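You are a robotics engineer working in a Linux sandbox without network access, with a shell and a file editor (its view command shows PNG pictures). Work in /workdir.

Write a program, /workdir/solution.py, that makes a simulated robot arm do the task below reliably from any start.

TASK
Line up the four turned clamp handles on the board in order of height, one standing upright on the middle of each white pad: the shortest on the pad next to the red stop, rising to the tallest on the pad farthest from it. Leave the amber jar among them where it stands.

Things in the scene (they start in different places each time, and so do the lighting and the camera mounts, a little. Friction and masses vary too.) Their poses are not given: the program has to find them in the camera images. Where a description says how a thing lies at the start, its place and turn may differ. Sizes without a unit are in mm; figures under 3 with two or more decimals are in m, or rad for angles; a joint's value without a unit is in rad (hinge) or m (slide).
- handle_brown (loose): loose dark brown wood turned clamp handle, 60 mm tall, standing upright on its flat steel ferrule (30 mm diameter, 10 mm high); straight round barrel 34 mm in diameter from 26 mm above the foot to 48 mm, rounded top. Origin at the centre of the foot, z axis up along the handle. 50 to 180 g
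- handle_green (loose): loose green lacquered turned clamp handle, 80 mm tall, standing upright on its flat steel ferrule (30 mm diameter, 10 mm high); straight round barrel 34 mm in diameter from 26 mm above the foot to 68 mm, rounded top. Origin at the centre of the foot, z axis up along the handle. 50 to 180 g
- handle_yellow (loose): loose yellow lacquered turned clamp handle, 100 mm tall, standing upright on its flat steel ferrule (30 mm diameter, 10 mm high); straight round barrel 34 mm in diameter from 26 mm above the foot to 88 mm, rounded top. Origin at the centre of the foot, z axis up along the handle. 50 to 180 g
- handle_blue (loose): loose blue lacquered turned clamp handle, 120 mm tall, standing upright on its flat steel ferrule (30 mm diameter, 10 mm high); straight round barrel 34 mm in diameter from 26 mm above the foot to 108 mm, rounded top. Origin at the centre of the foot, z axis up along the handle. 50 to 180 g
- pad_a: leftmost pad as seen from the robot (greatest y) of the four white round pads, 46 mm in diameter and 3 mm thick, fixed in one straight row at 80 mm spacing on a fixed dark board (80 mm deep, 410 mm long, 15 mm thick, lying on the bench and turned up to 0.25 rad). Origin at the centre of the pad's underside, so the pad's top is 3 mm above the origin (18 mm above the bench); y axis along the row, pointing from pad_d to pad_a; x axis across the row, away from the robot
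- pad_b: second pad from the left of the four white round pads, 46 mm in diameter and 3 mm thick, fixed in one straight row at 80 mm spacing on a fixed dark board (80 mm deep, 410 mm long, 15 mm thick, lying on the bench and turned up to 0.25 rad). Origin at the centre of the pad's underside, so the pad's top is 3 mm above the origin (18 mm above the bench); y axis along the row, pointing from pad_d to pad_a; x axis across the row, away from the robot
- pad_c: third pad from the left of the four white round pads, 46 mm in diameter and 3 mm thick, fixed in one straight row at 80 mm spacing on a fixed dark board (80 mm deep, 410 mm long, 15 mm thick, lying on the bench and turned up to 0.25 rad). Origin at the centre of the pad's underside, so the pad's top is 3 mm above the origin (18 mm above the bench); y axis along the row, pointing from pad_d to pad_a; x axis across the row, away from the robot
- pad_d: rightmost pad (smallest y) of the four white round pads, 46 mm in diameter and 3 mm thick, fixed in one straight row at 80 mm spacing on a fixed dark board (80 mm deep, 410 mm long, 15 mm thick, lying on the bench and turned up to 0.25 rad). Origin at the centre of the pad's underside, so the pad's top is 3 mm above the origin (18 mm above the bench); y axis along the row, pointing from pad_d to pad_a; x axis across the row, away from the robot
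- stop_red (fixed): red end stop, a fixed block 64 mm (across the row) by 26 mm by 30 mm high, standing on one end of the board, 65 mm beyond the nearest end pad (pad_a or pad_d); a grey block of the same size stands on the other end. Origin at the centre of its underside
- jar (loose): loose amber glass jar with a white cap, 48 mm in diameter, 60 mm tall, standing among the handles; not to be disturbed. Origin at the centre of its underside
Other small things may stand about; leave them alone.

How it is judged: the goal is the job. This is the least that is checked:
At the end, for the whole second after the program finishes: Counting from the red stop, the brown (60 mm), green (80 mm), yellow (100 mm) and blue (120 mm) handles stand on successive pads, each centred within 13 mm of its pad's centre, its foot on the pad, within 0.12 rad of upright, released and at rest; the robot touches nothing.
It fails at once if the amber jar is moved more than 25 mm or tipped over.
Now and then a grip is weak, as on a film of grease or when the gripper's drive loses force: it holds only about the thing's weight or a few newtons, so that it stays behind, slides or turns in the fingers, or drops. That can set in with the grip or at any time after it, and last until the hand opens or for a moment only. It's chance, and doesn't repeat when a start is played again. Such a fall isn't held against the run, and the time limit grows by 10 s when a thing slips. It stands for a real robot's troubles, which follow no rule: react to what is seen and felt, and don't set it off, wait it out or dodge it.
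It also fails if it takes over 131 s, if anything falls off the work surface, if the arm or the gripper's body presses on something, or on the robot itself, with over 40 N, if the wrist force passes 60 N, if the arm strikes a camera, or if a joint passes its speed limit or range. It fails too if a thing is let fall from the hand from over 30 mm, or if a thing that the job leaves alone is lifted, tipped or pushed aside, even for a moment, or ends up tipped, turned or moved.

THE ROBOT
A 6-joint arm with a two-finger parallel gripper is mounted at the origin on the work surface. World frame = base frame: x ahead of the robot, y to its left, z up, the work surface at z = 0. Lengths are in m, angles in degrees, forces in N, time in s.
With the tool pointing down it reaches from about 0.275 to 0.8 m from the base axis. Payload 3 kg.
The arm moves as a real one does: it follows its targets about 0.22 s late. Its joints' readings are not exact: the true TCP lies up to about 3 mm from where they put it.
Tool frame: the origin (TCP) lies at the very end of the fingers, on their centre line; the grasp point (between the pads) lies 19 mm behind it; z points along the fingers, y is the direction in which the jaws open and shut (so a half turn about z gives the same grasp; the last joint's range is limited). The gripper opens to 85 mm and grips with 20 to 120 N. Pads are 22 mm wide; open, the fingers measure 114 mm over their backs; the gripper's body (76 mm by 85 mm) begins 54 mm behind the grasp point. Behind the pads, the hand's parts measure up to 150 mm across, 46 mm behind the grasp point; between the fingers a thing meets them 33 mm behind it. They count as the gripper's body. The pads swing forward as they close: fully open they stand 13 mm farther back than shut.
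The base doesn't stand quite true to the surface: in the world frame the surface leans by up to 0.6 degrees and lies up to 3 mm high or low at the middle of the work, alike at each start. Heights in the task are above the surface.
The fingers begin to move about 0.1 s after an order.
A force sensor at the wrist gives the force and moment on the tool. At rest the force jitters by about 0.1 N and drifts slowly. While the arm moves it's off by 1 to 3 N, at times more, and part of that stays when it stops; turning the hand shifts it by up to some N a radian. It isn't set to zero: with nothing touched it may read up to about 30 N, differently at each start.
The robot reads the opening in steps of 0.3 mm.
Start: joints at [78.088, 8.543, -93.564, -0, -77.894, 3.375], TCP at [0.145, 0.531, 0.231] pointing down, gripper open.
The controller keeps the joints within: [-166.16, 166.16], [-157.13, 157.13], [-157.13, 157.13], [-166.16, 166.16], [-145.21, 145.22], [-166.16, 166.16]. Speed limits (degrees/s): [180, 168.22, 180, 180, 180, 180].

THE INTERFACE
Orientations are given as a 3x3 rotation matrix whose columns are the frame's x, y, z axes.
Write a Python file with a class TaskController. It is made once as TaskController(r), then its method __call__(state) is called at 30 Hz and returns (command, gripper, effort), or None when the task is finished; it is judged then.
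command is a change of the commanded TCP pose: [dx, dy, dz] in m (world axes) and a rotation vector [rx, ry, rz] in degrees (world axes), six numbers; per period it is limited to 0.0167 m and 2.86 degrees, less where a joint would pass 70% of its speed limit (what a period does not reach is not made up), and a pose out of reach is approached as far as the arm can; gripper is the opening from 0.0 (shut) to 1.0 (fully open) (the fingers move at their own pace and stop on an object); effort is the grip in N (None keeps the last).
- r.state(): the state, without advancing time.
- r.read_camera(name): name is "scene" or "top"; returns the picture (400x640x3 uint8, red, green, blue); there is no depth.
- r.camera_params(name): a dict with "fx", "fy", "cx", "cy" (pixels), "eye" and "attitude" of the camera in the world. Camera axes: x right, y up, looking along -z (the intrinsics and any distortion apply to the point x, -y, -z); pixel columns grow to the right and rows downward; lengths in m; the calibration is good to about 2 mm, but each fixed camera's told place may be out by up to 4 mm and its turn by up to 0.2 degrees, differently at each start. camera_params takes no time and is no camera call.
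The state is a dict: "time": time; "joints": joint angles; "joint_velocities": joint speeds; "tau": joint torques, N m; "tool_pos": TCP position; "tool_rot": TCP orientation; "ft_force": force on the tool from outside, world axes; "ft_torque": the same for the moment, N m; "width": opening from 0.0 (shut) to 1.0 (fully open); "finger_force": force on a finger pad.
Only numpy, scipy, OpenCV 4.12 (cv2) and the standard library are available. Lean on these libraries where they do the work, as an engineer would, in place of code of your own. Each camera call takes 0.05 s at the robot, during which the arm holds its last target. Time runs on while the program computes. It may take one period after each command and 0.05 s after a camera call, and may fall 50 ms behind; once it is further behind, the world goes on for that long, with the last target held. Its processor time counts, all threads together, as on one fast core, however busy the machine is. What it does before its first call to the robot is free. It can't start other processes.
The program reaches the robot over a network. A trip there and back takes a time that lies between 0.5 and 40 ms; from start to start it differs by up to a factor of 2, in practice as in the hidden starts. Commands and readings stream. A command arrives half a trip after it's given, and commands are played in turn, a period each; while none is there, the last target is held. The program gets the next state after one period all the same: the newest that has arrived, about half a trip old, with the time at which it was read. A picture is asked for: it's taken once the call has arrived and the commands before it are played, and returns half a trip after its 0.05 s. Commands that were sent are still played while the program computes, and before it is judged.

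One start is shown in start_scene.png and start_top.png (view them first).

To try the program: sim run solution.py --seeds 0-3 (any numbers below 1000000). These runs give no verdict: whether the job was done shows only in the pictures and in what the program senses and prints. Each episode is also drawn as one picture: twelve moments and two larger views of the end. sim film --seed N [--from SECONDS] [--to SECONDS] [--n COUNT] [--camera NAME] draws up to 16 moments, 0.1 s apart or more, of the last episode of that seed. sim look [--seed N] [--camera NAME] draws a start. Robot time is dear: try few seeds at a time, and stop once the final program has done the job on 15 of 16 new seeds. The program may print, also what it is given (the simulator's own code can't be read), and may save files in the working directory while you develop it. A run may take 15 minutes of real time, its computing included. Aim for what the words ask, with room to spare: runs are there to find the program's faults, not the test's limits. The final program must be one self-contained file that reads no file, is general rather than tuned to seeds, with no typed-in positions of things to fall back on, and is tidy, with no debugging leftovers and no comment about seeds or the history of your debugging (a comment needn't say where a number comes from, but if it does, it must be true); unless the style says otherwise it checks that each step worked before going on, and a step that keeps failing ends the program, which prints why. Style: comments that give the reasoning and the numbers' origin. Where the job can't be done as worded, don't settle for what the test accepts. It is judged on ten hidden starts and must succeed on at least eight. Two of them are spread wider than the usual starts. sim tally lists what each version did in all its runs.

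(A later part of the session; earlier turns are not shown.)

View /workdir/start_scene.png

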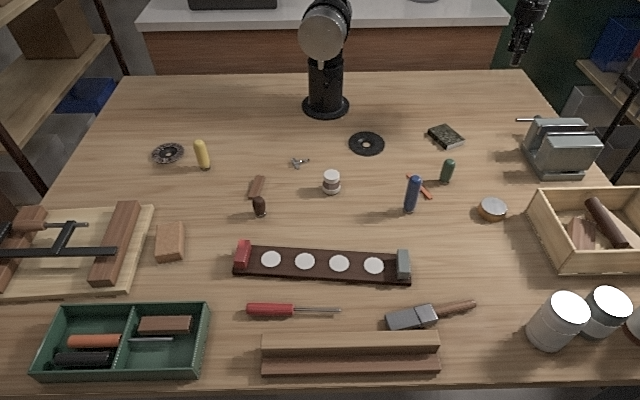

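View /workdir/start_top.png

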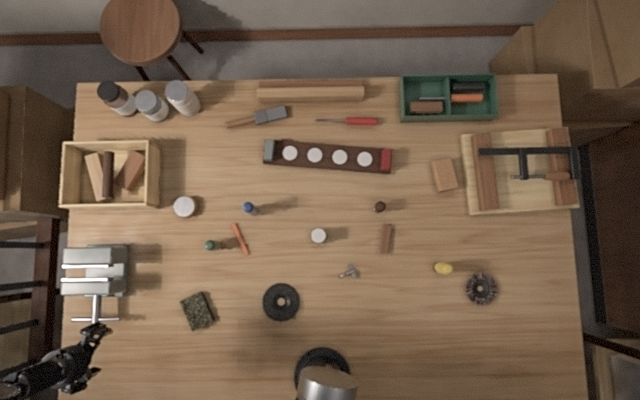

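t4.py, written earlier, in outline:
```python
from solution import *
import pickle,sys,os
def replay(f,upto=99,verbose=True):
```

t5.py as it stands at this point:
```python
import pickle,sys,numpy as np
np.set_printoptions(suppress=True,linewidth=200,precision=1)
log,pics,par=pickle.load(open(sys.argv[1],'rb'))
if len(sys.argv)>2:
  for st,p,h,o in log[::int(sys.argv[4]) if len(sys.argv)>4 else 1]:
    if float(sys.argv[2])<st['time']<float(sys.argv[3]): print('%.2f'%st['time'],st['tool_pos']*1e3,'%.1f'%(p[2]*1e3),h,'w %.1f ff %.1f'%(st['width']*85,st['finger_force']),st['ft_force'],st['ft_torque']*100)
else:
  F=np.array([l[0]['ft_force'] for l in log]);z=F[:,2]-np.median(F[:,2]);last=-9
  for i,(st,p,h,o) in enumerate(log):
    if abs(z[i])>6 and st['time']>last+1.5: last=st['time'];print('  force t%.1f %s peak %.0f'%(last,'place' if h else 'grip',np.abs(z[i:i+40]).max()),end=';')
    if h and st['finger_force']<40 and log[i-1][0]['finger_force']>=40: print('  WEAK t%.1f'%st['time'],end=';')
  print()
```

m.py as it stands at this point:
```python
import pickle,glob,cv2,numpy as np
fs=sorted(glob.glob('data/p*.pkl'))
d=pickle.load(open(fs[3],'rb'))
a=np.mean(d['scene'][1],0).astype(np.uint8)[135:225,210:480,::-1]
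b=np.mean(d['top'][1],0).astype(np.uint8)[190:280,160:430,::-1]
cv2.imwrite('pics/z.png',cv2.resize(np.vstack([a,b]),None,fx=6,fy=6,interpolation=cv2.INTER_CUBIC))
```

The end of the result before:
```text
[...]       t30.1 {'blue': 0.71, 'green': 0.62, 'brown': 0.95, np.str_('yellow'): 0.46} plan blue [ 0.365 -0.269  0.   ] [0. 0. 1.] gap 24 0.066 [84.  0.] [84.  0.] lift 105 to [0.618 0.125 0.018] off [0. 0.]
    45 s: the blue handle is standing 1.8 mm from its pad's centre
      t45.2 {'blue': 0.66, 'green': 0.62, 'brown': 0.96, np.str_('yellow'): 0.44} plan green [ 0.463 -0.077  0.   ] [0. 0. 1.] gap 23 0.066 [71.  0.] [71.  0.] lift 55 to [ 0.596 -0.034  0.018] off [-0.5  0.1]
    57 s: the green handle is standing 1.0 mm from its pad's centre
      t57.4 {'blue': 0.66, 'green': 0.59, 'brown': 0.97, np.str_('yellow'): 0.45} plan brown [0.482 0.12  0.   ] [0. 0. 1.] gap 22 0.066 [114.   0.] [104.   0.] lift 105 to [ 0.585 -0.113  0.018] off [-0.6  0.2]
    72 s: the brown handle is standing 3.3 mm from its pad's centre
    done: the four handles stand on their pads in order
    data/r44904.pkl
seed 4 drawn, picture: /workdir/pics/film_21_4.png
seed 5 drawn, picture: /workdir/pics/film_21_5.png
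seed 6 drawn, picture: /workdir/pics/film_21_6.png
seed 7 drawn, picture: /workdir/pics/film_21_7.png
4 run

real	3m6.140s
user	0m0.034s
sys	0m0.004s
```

```bash
cd /workdir; ls -la data/r*; sim film --seed 4 --from 33 --to 45 --n 12; cat > t6.py <<'E'
from t4 import *
rows=[]
for f in sys.argv[1:]:
    for s,ims in replay(f):
        for n,h in s.handles.items():
            if not h.upright:
                raw=[]
                for c,cn in zip(s.cameras,('top','scene')):
                    u,v=c.project(h.at(h.height/2))[0];raw.append(cv2.resize(cv2.getRectSubPix(np.mean(ims[cn],0).astype(np.uint8)[...,::-1].copy(),(56,56),(u,v)),None,fx=5,fy=5,interpolation=cv2.INTER_CUBIC))
                key=(f,n,*h.foot.round(2))
                if not any(k[:2]==key[:2] and np.hypot(k[2]-key[2],k[3]-key[3])<.025 for k,_ in rows): rows.append((key,np.hstack(raw+[draw(s,ims,[n],R=56)])))
cv2.imwrite('pics/z.png',np.vstack([r for _,r in rows]))
E
python3 t6.py data/r61351.pkl data/r41892.pkl data/r44904.pkl
```

View /workdir/pics/z.png

View /workdir/pics/film_21_4.png

```text
-rw-r--r-- 1 agent agent 16423832 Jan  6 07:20 data/r02067.pkl
-rw-r--r-- 1 agent agent 16402267 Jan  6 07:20 data/r22010.pkl
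-rw-r--r-- 1 agent agent 35492628 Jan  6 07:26 data/r41892.pkl
-rw-r--r-- 1 agent agent 35094762 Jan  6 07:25 data/r44904.pkl
-rw-r--r-- 1 agent agent 25859831 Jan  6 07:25 data/r61351.pkl
-rw-r--r-- 1 agent agent 22768922 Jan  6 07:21 data/r69395.pkl
-rw-r--r-- 1 agent agent 16447290 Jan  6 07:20 data/r72520.pkl
-rw-r--r-- 1 agent agent 67108864 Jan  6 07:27 data/r79135.pkl
picture: /workdir/pics/part_0_4.png
1.3 [] [('bl', [0.401, 0.386, 0.0], 'up', 0.69), ('ye', [0.438, -0.155, 0.0], 'up', 0.56), ('gr', [0.392, -0.237, 0.0], 'up', 0.7), ('br', [0.46, 0.057, 0.0], 'up', 0.98)]
12.0 [] [('bl', [0.401, 0.386, 0.0], 'up', 0.69), ('ye', [0.438, -0.155, 0.0], 'up', 0.52), ('gr', [0.392, -0.237, 0.0], 'up', 0.69), ('br', [0.45, 0.082, 0.017], 96, 0.72)]
12.8 [] [('bl', [0.401, 0.386, 0.0], 'up', 0.69), ('ye', [0.438, -0.155, 0.0], 'up', 0.51), ('gr', [0.392, -0.237, 0.0], 'up', 0.7), ('br', [0.451, 0.082, 0.017], 97, 0.72)]
14.0 [] [('bl', [0.401, 0.386, 0.0], 'up', 0.69), ('ye', [0.438, -0.155, 0.0], 'up', 0.52), ('gr', [0.392, -0.237, 0.0], 'up', 0.7), ('br', [0.451, 0.082, 0.017], 97, 0.72)]
26.9 [] [('bl', [0.401, 0.386, 0.0], 'up', 0.68), ('ye', [0.438, -0.155, 0.0], 'up', 0.53), ('gr', [0.392, -0.236, 0.0], 'up', 0.7), ('br', [2.2, -2.1], 'up', 0.78)]
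40.7 [] [('bl', [-1.6, -0.7], 'up', 0.73), ('ye', [0.438, -0.155, 0.0], 'up', 0.52), ('gr', [0.392, -0.236, 0.0], 'up', 0.7), ('br', [2.1, -2.3], 'up', 0.78)]
53.8 [] [('bl', [-1.7, -0.4], 'up', 0.71), ('ye', [1.3, 1.0], 'up', 0.63), ('gr', [0.392, -0.236, 0.0], 'up', 0.68), ('br', [2.0, -2.1], 'up', 0.75)]
70.0 [] [('bl', [-1.6, -0.4], 'up', 0.71), ('ye', [1.2, 1.3], 'up', 0.66), ('gr', [-0.2, 1.3], 'up', 0.78), ('br', [2.1, -2.3], 'up', 0.77)]
1.3 [] [('bl', [0.527, 0.032, 0.0], 'up', 0.51), ('ye', [0.519, -0.398, 0.0], 'up', 0.56), ('gr', [0.43, -0.15, 0.0], 'up', 0.62), ('br', [0.364, 0.375, 0.0], 'up', 0.68)]
21.0 [] [('ye', [0.52, -0.398, 0.0], 'up', 0.5), ('gr', [0.43, -0.15, 0.0], 'up', 0.64), ('bl', [0.525, 0.026, 0.017], -99, 0.69), ('br', [0.348, 0.398, 0.017], 122, 0.43)]
21.9 [] [('ye', [0.519, -0.398, 0.0], 'up', 0.5), ('gr', [0.43, -0.15, 0.0], 'up', 0.63), ('bl', [0.525, 0.026, 0.017], -99, 0.69), ('br', [0.354, 0.403, 0.017], 132, 0.41)]
22.8 [] [('ye', [0.52, -0.398, 0.0], 'up', 0.48), ('gr', [0.43, -0.15, 0.0], 'up', 0.63), ('bl', [0.525, 0.026, 0.017], -99, 0.69), ('br', [0.354, 0.403, 0.017], 132, 0.41)]
24.0 [] [('ye', [0.52, -0.398, 0.0], 'up', 0.5), ('gr', [0.43, -0.15, 0.0], 'up', 0.63), ('bl', [0.525, 0.026, 0.017], -99, 0.69), ('br', [0.348, 0.398, 0.017], 122, 0.43)]
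37.7 [] [('ye', [0.519, -0.398, 0.0], 'up', 0.52), ('gr', [0.43, -0.15, 0.0], 'up', 0.64), ('bl', [1.6, -0.8], 'up', 0.63), ('br', [0.348, 0.399, 0.017], 122, 0.43)]
38.4 [] [('ye', [0.52, -0.398, 0.0], 'up', 0.49), ('gr', [0.43, -0.149, 0.0], 'up', 0.63), ('bl', [1.5, -0.9], 'up', 0.64), ('br', [0.348, 0.398, 0.017], 122, 0.43)]
53.1 [] [('ye', [0.519, -0.398, 0.0], 'up', 0.49), ('gr', [0.43, -0.149, 0.0], 'up', 0.64), ('bl', [1.4, -0.9], 'up', 0.63), ('br', [3.6, -6.1], 'up', 0.34)]
68.3 [] [('ye', [-1.2, -1.3], 'up', 0.48), ('gr', [0.43, -0.15, 0.0], 'up', 0.64), ('bl', [1.6, -0.9], 'up', 0.64), ('br', [3.3, -6.0], 'up', 0.34)]
81.5 [] [('ye', [-0.9, -1.2], 'up', 0.49), ('gr', [1.1, 0.3], 'up', 0.59), ('bl', [1.8, -0.8], 'up', 0.62), ('br', [3.7, -6.2], 'up', 0.35)]
93.2 [] [('ye', [-1.1, -1.1], 'up', 0.49), ('gr', [1.0, 0.4], 'up', 0.59), ('bl', [1.7, -0.9], 'up', 0.62), ('br', [0.2, 0.6], 'up', 0.39)]
1.3 [] [('bl', [0.365, -0.269, 0.0], 'up', 0.71), ('ye', [0.436, 0.207, 0.0], 'up', 0.47), ('gr', [0.463, -0.077, 0.0], 'up', 0.62), ('br', [0.482, 0.12, 0.0], 'up', 0.86)]
11.4 ['yellow'] [('bl', [0.365, -0.269, 0.0], 'up', 0.72), ('gr', [0.463, -0.077, 0.0], 'up', 0.61), ('br', [0.482, 0.12, 0.0], 'up', 0.94), ('ye', [0.436, 0.207, 0.017], 150, 0.0)]
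12.2 [np.str_('yellow')] [('bl', [0.365, -0.269, 0.0], 'up', 0.71), ('gr', [0.463, -0.077, 0.0], 'up', 0.61), ('br', [0.482, 0.12, 0.0], 'up', 0.96), ('ye', [0.436, 0.207, 0.017], 150, 0.0)]
13.0 [] [('bl', [0.365, -0.269, 0.0], 'up', 0.71), ('gr', [0.463, -0.077, 0.0], 'up', 0.61), ('br', [0.482, 0.12, 0.0], 'up', 0.95), ('ye', [0.418, 0.215, 0.017], 154, 0.2)]
13.8 [np.str_('yellow')] [('bl', [0.365, -0.269, 0.0], 'up', 0.72), ('gr', [0.463, -0.077, 0.0], 'up', 0.62), ('br', [0.482, 0.12, 0.0], 'up', 0.97), ('ye', [0.418, 0.215, 0.017], 154, 0.0)]
14.6 [] [('bl', [0.365, -0.269, 0.0], 'up', 0.72), ('gr', [0.463, -0.077, 0.0], 'up', 0.61), ('br', [0.482, 0.12, 0.0], 'up', 0.95), ('ye', [0.417, 0.215, 0.017], 153, 0.21)]
15.8 [] [('bl', [0.365, -0.269, 0.0], 'up', 0.72), ('gr', [0.463, -0.077, 0.0], 'up', 0.61), ('br', [0.482, 0.12, 0.0], 'up', 0.96), ('ye', [0.417, 0.214, 0.017], 153, 0.2)]
30.1 [] [('bl', [0.365, -0.269, 0.0], 'up', 0.71), ('gr', [0.463, -0.077, 0.0], 'up', 0.62), ('br', [0.482, 0.12, 0.0], 'up', 0.95), ('ye', [1.6, -3.2], 'up', 0.46)]
45.2 [] [('bl', [-0.4, 1.8], 'up', 0.66), ('gr', [0.463, -0.077, 0.0], 'up', 0.62), ('br', [0.482, 0.12, 0.0], 'up', 0.96), ('ye', [1.3, -2.6], 'up', 0.44)]
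57.4 [] [('bl', [-0.4, 1.6], 'up', 0.66), ('gr', [0.1, 1.0], 'up', 0.59), ('br', [0.482, 0.12, 0.0], 'up', 0.97), ('ye', [1.5, -2.6], 'up', 0.45)]
72.1 [] [('bl', [-0.6, 1.6], 'up', 0.64), ('gr', [0.3, 0.8], 'up', 0.6), ('br', [-2.8, -1.7], 'up', 0.59), ('ye', [2.9, -3.3], 'up', 0.48)]
```

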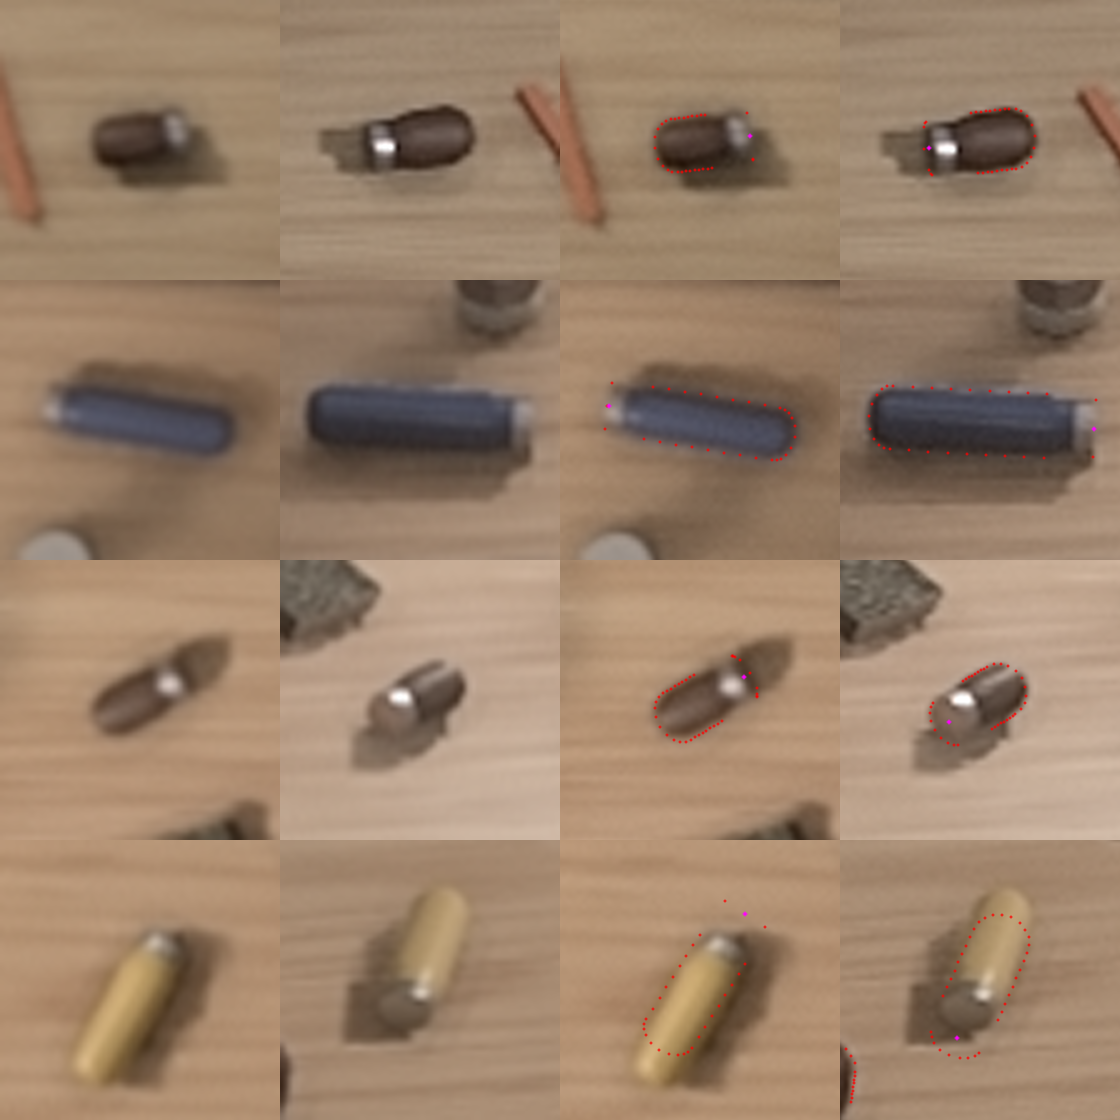

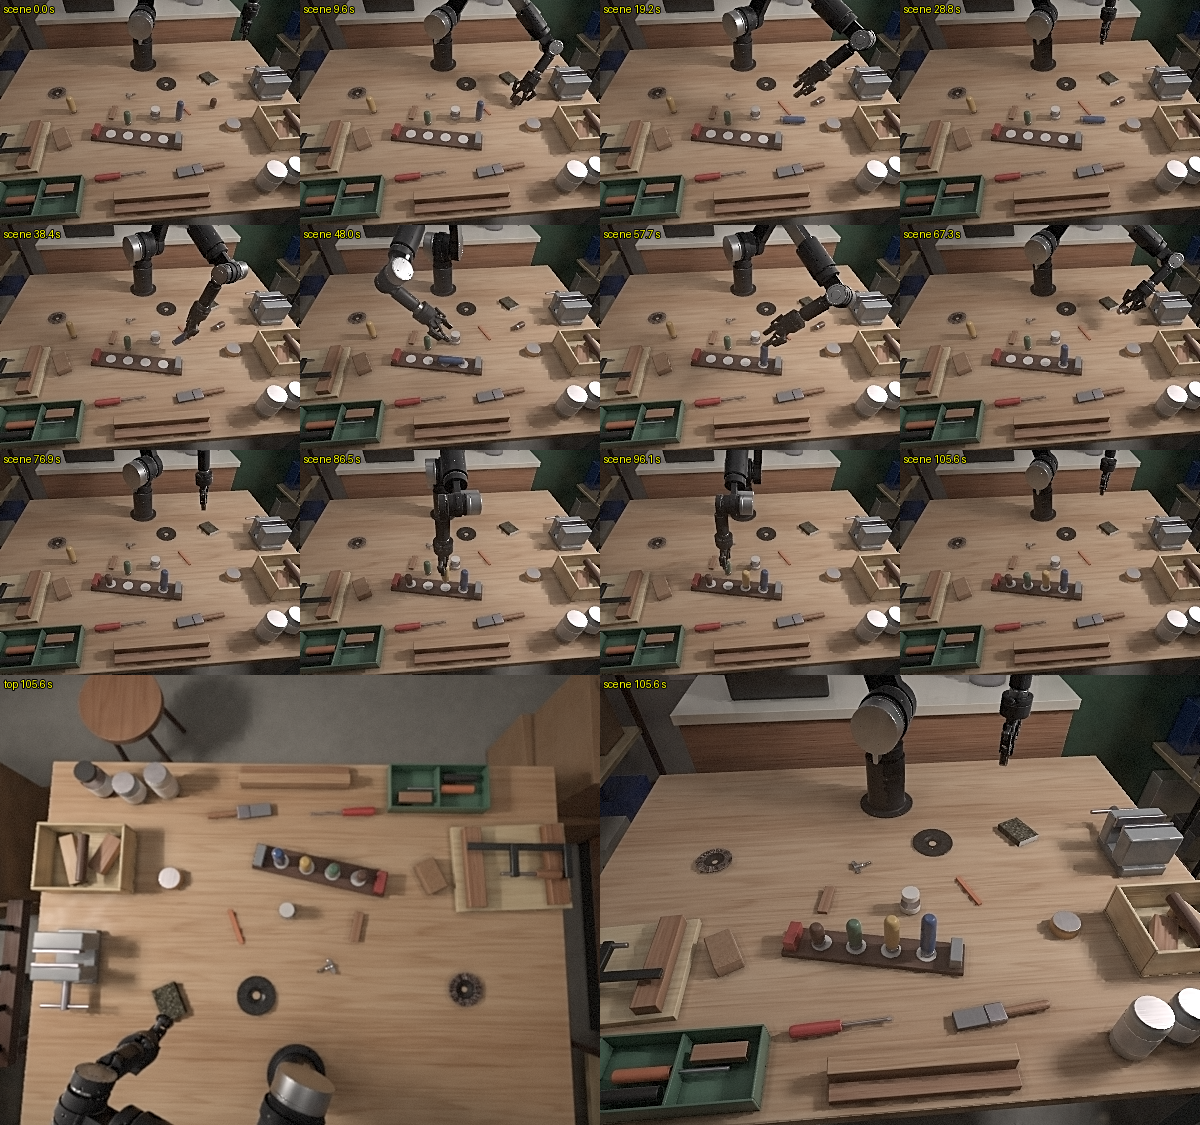

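View /workdir/pics/part_0_4.png

```bash
cd /workdir; cat > t7.py <<'E'
import pickle,io
class U(pickle._Unpickler): pass
u=U(open('data/r79135.pkl','rb'))
try: u.load()
except Exception as e: print(repr(e))
st=[x for m in u.metastack for x in m]+list(u.stack)
print([ (type(x).__name__,len(x) if hasattr(x,'__len__') else x) for x in st][:40])
log=st[0];pics=[x for x in st if isinstance(x,tuple) and len(x)==3 and isinstance(x[1],dict)]
import glob
par={n:pickle.load(open(sorted(glob.glob('data/p*.pkl'))[1],'rb'))[n][0] for n in('top','scene')}
print(par['top']['eye'],len(log),[round(p[0]) for p in pics])
pickle.dump((log,pics,par),open('data/r4.pkl','wb'))
E
python3 t7.py; python3 t5.py data/r4.pkl 34.5 44 5;  python3 t6.py data/r4.pkl
```

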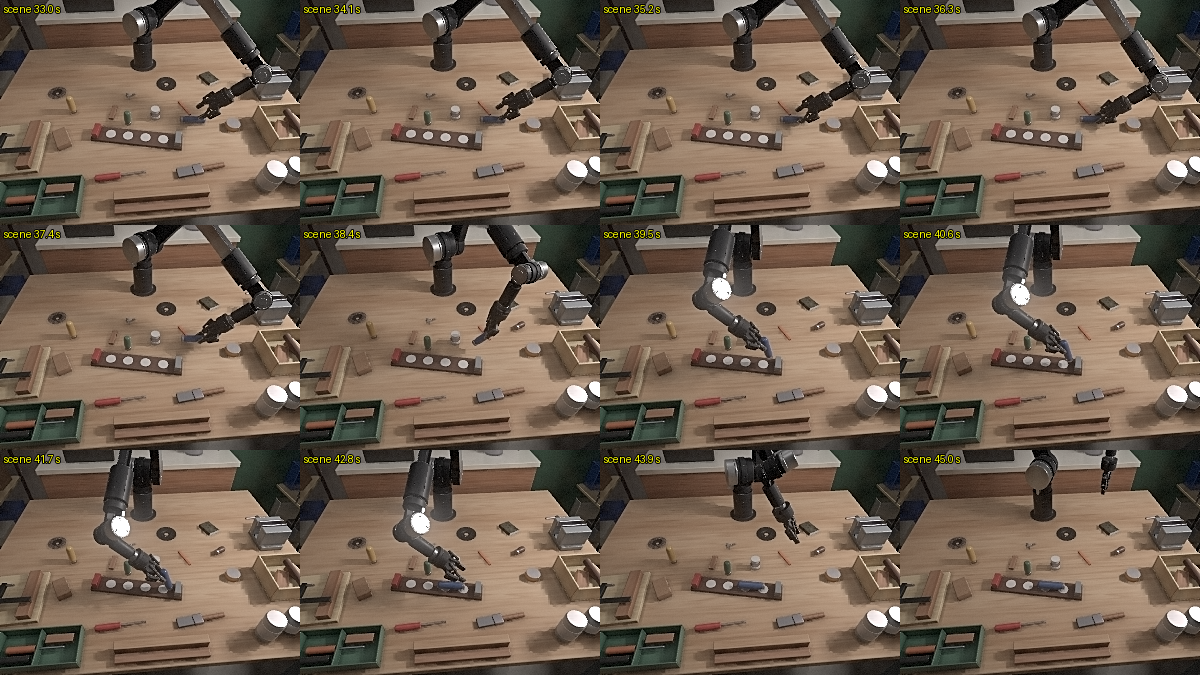

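```text
EOFError()
[('list', 2868), ('list', 0), ('tuple', 3), ('tuple', 3), ('tuple', 3), ('tuple', 3), ('tuple', 3), ('tuple', 3), ('tuple', 3), ('tuple', 3), ('tuple', 3), ('tuple', 3), ('tuple', 3), ('tuple', 3), ('tuple', 3), ('tuple', 3), ('tuple', 3), ('tuple', 3), ('tuple', 3), ('tuple', 3), ('tuple', 3), ('tuple', 3), ('tuple', 3), ('float', 104.5083), ('dict', 0), ('str', 3), ('list', 0), ('ndarray', 0), ('int', 1), ('tuple', 3), ('UInt8DType', 0), ('bool', False), ('bytes', 764050)]
[ 0.37791359 -0.02795122  1.20768462] 2868 [1, 20, 21, 22, 23, 24, 25, 26, 27, 27, 28, 29, 30, 45, 46, 59, 60, 61, 77, 91, 92]
34.65 [519.9 226.9  52.4] 42.5 False w 65.9 ff 0.0 [-12.9   0.5  -2.7] [ 53.6  14.7 -36.7]
34.82 [519.6 226.6  47.1] 37.5 False w 65.9 ff 0.0 [-13.3   0.9  -3.5] [ 56.   15.  -36.3]
34.98 [519.8 226.7  41.3] 32.5 False w 65.9 ff 0.0 [-12.7   0.1  -2.9] [ 54.8  14.7 -36.4]
35.15 [520.2 227.   36.2] 27.5 False w 65.9 ff 0.0 [-13.2   0.5  -2.7] [ 54.4  15.2 -37.4]
35.32 [520.3 227.1  31.2] 22.5 False w 65.9 ff 0.0 [-12.9   0.2  -3.2] [ 54.6  15.  -36.8]
35.48 [520.3 227.1  26.1] 17.5 False w 65.9 ff 0.0 [-13.2   0.5  -2.9] [ 55.6  16.  -37.8]
35.65 [520.3 227.1  21.1] 12.5 False w 65.9 ff 0.0 [-13.1   0.3  -2.8] [ 54.7  16.  -38.2]
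35.82 [520.3 227.1  16.3] 11.8 False w 65.9 ff 0.0 [-12.8   0.4  -3.1] [ 54.7  15.5 -38.2]
35.98 [520.2 227.   14. ] 11.8 False w 65.9 ff 0.0 [-13.    0.3  -2.9] [ 55.5  15.7 -36.2]
36.15 [520.3 227.1  13.6] 11.8 False w 55.5 ff 0.0 [-12.9   0.6  -3. ] [ 55.3  15.2 -36.5]
36.32 [520.4 227.2  13.7] 11.8 False w 32.1 ff 59.9 [-13.7   0.2   5.9] [-56.9  37.2 -46.2]
36.48 [520.6 227.3  13.8] 11.8 False w 32.1 ff 59.2 [-13.4  -0.4   2.7] [-24.8  29.9 -42.2]
36.65 [520.6 227.3  13.8] 11.8 False w 32.1 ff 59.2 [-13.3  -0.4   2.7] [-25.2  29.6 -42.3]
36.82 [520.6 227.3  13.8] 14.6 True w 32.1 ff 59.2 [-13.4  -0.4   2.6] [-24.8  30.3 -42.3]
36.98 [520.6 227.3  13.8] 29.5 True w 32.1 ff 59.2 [-13.3  -0.4   2.7] [-24.8  29.1 -42.5]
37.15 [520.8 227.5  20.5] 49.1 True w 32.1 ff 58.9 [-12.7   0.5  -5.5] [ 79.8  13.3 -38.5]
37.32 [522.  228.7  42.5] 63.9 True w 32.1 ff 58.9 [-13.5   0.1  -4.4] [ 75.3  13.3 -37. ]
37.48 [521.7 228.6  59.8] 66.8 True w 32.1 ff 58.9 [-13.    0.3  -3.7] [ 72.4  13.2 -36.3]
37.65 [521.1 227.6  66.4] 67.6 True w 32.1 ff 58.9 [-12.7   0.4  -4.2] [ 73.7  13.6 -37.1]
37.82 [520.2 225.   69.6] 73.9 True w 32.8 ff 23.1 [-13.3   0.7  -4.4] [ 71.2  16.7 -40.9]
37.98 [522.3 217.5  73.3] 86.7 True w 31.5 ff 61.9 [-13.5   1.3  -4.9] [ 77.7  16.5 -37.7]
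38.15 [526.5 200.9  82.9] 100.5 True w 31.5 ff 61.8 [-13.4   0.3  -4.4] [ 62.4  22.  -33.4]
38.32 [533.6 179.   95.7] 112.2 True w 31.5 ff 61.8 [-13.1  -0.6  -5.1] [ 41.1  29.9 -27.9]
38.48 [542.8 156.  107.5] 121.3 True w 31.5 ff 61.8 [-13.8  -0.6  -4.7] [ 20.5  36.4 -21.2]
38.65 [554.5 133.4 117.1] 127.5 True w 31.5 ff 61.8 [-13.6  -2.4  -6.3] [ -4.4  42.5 -12.5]
38.82 [566.8 111.4 122.3] 130.5 True w 31.5 ff 61.8 [-15.2  -2.   -7.4] [-28.9  52.2  -1.3]
38.98 [586.4  91.6 129.9] 130.4 True w 31.5 ff 61.8 [-13.4  -2.3  -6. ] [-48.2  47.6   4.4]
39.15 [604.9  75.  131.1] 129.8 True w 31.5 ff 61.8 [-12.9  -2.8  -7.3] [-68.6  46.8  10.1]
39.32 [616.6  64.7 131. ] 129.8 True w 31.5 ff 61.8 [-13.   -2.1  -7.8] [-78.9  47.   12.8]
39.48 [622.   62.3 132.1] 129.8 True w 31.5 ff 61.8 [-13.1  -2.2  -7.8] [-78.4  49.5  15.8]
39.65 [624.3  62.5 132.1] 129.8 True w 31.5 ff 61.8 [-13.1  -1.7  -7.8] [-78.9  49.1  17.1]
39.82 [625.   62.6 131.7] 129.0 True w 31.5 ff 61.8 [-13.3  -1.8  -7.6] [-79.8  49.5  17.4]
39.98 [625.3  62.5 131. ] 125.0 True w 31.5 ff 61.8 [-13.3  -1.7  -7.5] [-78.5  49.2  17.4]
40.15 [624.8  62.6 128.6] 121.0 True w 31.5 ff 61.8 [-13.2  -1.9  -7.8] [-79.2  49.   16.5]
40.32 [625.2  62.5 125.2] 117.0 True w 31.5 ff 61.8 [-13.2  -2.2  -7.3] [-80.6  49.3  17.2]
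40.48 [626.5  62.1 121.6] 113.0 True w 31.5 ff 61.8 [-13.4  -2.2  -7.6] [-80.   50.3  17. ]
40.65 [627.3  61.8 118. ] 109.0 True w 31.5 ff 61.8 [-13.   -1.6  -7.6] [-78.6  48.9  16.8]
40.82 [626.7  62.  113.4] 105.0 True w 31.5 ff 61.8 [-13.3  -2.3  -7.7] [-80.   49.3  17. ]
40.98 [625.9  62.1 108.6] 101.0 True w 31.5 ff 61.8 [-13.1  -1.8  -7.2] [-79.3  49.4  17.9]
41.15 [625.7  62.2 104.4] 97.0 True w 31.5 ff 61.8 [-13.6  -1.8  -7.7] [-79.9  50.4  18. ]
41.32 [625.6  62.2 100.3] 94.4 True w 31.5 ff 61.8 [-13.   -1.9  -7.7] [-80.2  48.8  17.2]
41.48 [625.5  62.2  97.2] 92.7 True w 31.5 ff 61.8 [-13.2  -2.2  -7.7] [-80.3  49.6  16.6]
41.65 [625.6  62.2  95.2] 91.0 True w 31.5 ff 61.8 [-13.1  -1.9  -7.5] [-80.   48.9  17. ]
41.82 [625.6  62.2  93.5] 89.4 True w 31.5 ff 61.8 [-13.   -1.9  -7.7] [-80.6  49.   17.3]
41.98 [625.7  62.5  92.7] 92.8 True w 31.5 ff 62.5 [-14.3  -3.9   3.6] [40.1 54.9 30.5]
42.15 [625.7  62.5  92.7] 92.8 False w 31.5 ff 62.5 [-14.5  -4.1   3.7] [38.8 57.5 32.1]
42.32 [625.7  62.5  92.6] 92.8 False w 47.0 ff 0.0 [-13.1  -2.1  -5.7] [-60.1  46.4  16.5]
42.48 [625.7  62.5  92.5] 94.4 False w 56.1 ff 0.0 [-13.2  -2.1  -6. ] [-60.8  46.8  17.4]
42.65 [625.7  62.5  92.6] 118.6 False w 56.1 ff 0.0 [-13.1  -2.2  -6.5] [-63.8  48.3  17.6]
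42.82 [624.9  62.9 108.3] 161.8 False w 56.1 ff 0.0 [-13.1  -2.4  -7.3] [-65.2  48.5  18.3]
42.98 [627.5  61.6 147.8] 179.5 False w 56.1 ff 0.0 [-13.3  -2.1  -7. ] [-58.6  46.7  16.7]
43.15 [627.9  62.4 173.6] 180.1 False w 56.1 ff 0.0 [-13.5  -2.   -5.8] [-57.8  47.5  17. ]
43.32 [626.9  65.1 181.2] 182.3 False w 56.1 ff 0.0 [-12.5  -3.2  -6.3] [-64.3  42.2  12.3]
43.48 [613.5  87.5 183.9] 186.5 False w 56.1 ff 0.0 [-12.2  -3.2  -6.9] [-66.6  43.5  10.5]
43.65 [580.6 135.5 188. ] 191.1 False w 56.1 ff 0.0 [-13.2  -2.4  -5.9] [-55.6  47.2  10.9]
43.82 [533.9 189.2 193.3] 195.9 False w 56.1 ff 0.0 [-11.5  -1.1  -6.1] [-45.6  49.4   8.7]
43.98 [477.8 237.5 198. ] 200.9 False w 56.1 ff 0.0 [-13.1  -1.3  -5.7] [-37.3  51.6   5.6]
1.3 [] [('bl', [0.498, 0.149, 0.0], 'up', 0.66), ('ye', [0.4, -0.382, 0.0], 'up', 0.48), ('gr', [0.503, -0.101, 0.0], 'up', 0.55), ('br', [0.429, 0.335, 0.0], 'up', 0.64)]
20.4 [] [('ye', [0.4, -0.382, 0.0], 'up', 0.4), ('gr', [0.503, -0.101, 0.0], 'up', 0.54), ('bl', [0.512, 0.152, 0.017], 84, 0.71), ('br', [0.389, 0.402, 0.017], -69, 0.36)]
21.4 [] [('ye', [0.4, -0.382, 0.0], 'up', 0.4), ('gr', [0.503, -0.101, 0.0], 'up', 0.54), ('bl', [0.511, 0.152, 0.017], 84, 0.7), ('br', [0.382, 0.408, 0.017], -66, 0.35)]
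22.2 [] [('ye', [0.4, -0.382, 0.0], 'up', 0.4), ('gr', [0.503, -0.101, 0.0], 'up', 0.55), ('bl', [0.512, 0.152, 0.017], 84, 0.71), ('br', [0.405, 0.347, 0.017], 109, 0.4)]
23.1 [] [('ye', [0.4, -0.382, 0.0], 'up', 0.4), ('gr', [0.503, -0.101, 0.0], 'up', 0.54), ('bl', [0.512, 0.152, 0.017], 84, 0.71), ('br', [0.382, 0.408, 0.017], -66, 0.35)]
24.0 [] [('ye', [0.4, -0.382, 0.0], 'up', 0.41), ('gr', [0.503, -0.101, 0.0], 'up', 0.54), ('bl', [0.512, 0.152, 0.017], 84, 0.72), ('br', [0.405, 0.347, 0.017], 110, 0.41)]
24.9 [] [('ye', [0.4, -0.382, 0.0], 'up', 0.39), ('gr', [0.503, -0.101, 0.0], 'up', 0.55), ('bl', [0.511, 0.152, 0.017], 84, 0.71), ('br', [0.389, 0.404, 0.017], -70, 0.35)]
25.7 [] [('ye', [0.4, -0.382, 0.0], 'up', 0.39), ('gr', [0.503, -0.101, 0.0], 'up', 0.55), ('bl', [0.512, 0.152, 0.017], 84, 0.72), ('br', [0.382, 0.408, 0.017], -66, 0.34)]
26.6 [] [('ye', [0.4, -0.382, 0.0], 'up', 0.4), ('gr', [0.503, -0.1, 0.0], 'up', 0.55), ('bl', [0.512, 0.152, 0.017], 84, 0.72), ('br', [0.405, 0.347, 0.017], 110, 0.4)]
27.4 [] [('ye', [0.4, -0.382, 0.0], 'up', 0.39), ('gr', [0.503, -0.101, 0.0], 'up', 0.55), ('bl', [0.512, 0.152, 0.017], 84, 0.71), ('br', [0.408, 0.334, 0.017], 104, 0.33)]
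28.3 [] [('ye', [0.4, -0.382, 0.0], 'up', 0.39), ('gr', [0.503, -0.101, 0.0], 'up', 0.55), ('bl', [0.512, 0.152, 0.017], 84, 0.71), ('br', [0.389, 0.403, 0.017], -69, 0.33)]
29.1 [] [('ye', [0.4, -0.382, 0.0], 'up', 0.41), ('gr', [0.503, -0.101, 0.0], 'up', 0.54), ('bl', [0.512, 0.152, 0.017], 84, 0.72), ('br', [0.389, 0.402, 0.017], -69, 0.34)]
30.4 [] [('ye', [0.4, -0.381, 0.0], 'up', 0.39), ('gr', [0.503, -0.101, 0.0], 'up', 0.55), ('bl', [0.512, 0.152, 0.017], 84, 0.72), ('br', [0.405, 0.347, 0.017], 110, 0.41)]
44.7 [] [('ye', [0.4, -0.382, 0.0], 'up', 0.39), ('gr', [0.503, -0.101, 0.0], 'up', 0.55), ('bl', [-2.1, 6.9], -99, 0.53), ('br', [0.405, 0.347, 0.017], 109, 0.4)]
45.6 [] [('ye', [0.4, -0.382, 0.0], 'up', 0.39), ('gr', [0.503, -0.101, 0.0], 'up', 0.54), ('bl', [-2.4, 6.9], -98, 0.54), ('br', [0.405, 0.347, 0.017], 110, 0.4)]
59.3 [] [('ye', [0.4, -0.382, 0.0], 'up', 0.39), ('gr', [0.503, -0.101, 0.0], 'up', 0.55), ('bl', [0.0, 3.1], 'up', 0.61), ('br', [0.407, 0.335, 0.017], 103, 0.35)]
60.0 [] [('ye', [0.4, -0.382, 0.0], 'up', 0.4), ('gr', [0.503, -0.101, 0.0], 'up', 0.55), ('bl', [0.0, 3.1], 'up', 0.6), ('br', [0.404, 0.346, 0.017], 109, 0.41)]
60.8 [] [('ye', [0.4, -0.382, 0.0], 'up', 0.39), ('gr', [0.503, -0.101, 0.0], 'up', 0.55), ('bl', [-0.2, 3.2], 'up', 0.6), ('br', [0.404, 0.347, 0.017], 108, 0.4)]
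77.2 [] [('ye', [0.4, -0.382, 0.0], 'up', 0.41), ('gr', [0.503, -0.101, 0.0], 'up', 0.56), ('bl', [-0.1, 3.1], 'up', 0.61), ('br', [-0.4, -6.2], 'up', 0.35)]
91.4 [] [('ye', [-2.7, 3.6], 'up', 0.47), ('gr', [0.503, -0.101, 0.0], 'up', 0.55), ('bl', [0.1, 2.8], 'up', 0.62), ('br', [0.616, -0.203, 0.035], 162, 0.33)]
92.2 [] [('ye', [-2.8, 3.6], 'up', 0.47), ('gr', [0.503, -0.101, 0.0], 'up', 0.54), ('bl', [-0.1, 2.9], 'up', 0.6), ('br', [0.617, -0.201, 0.035], 165, 0.36)]
```

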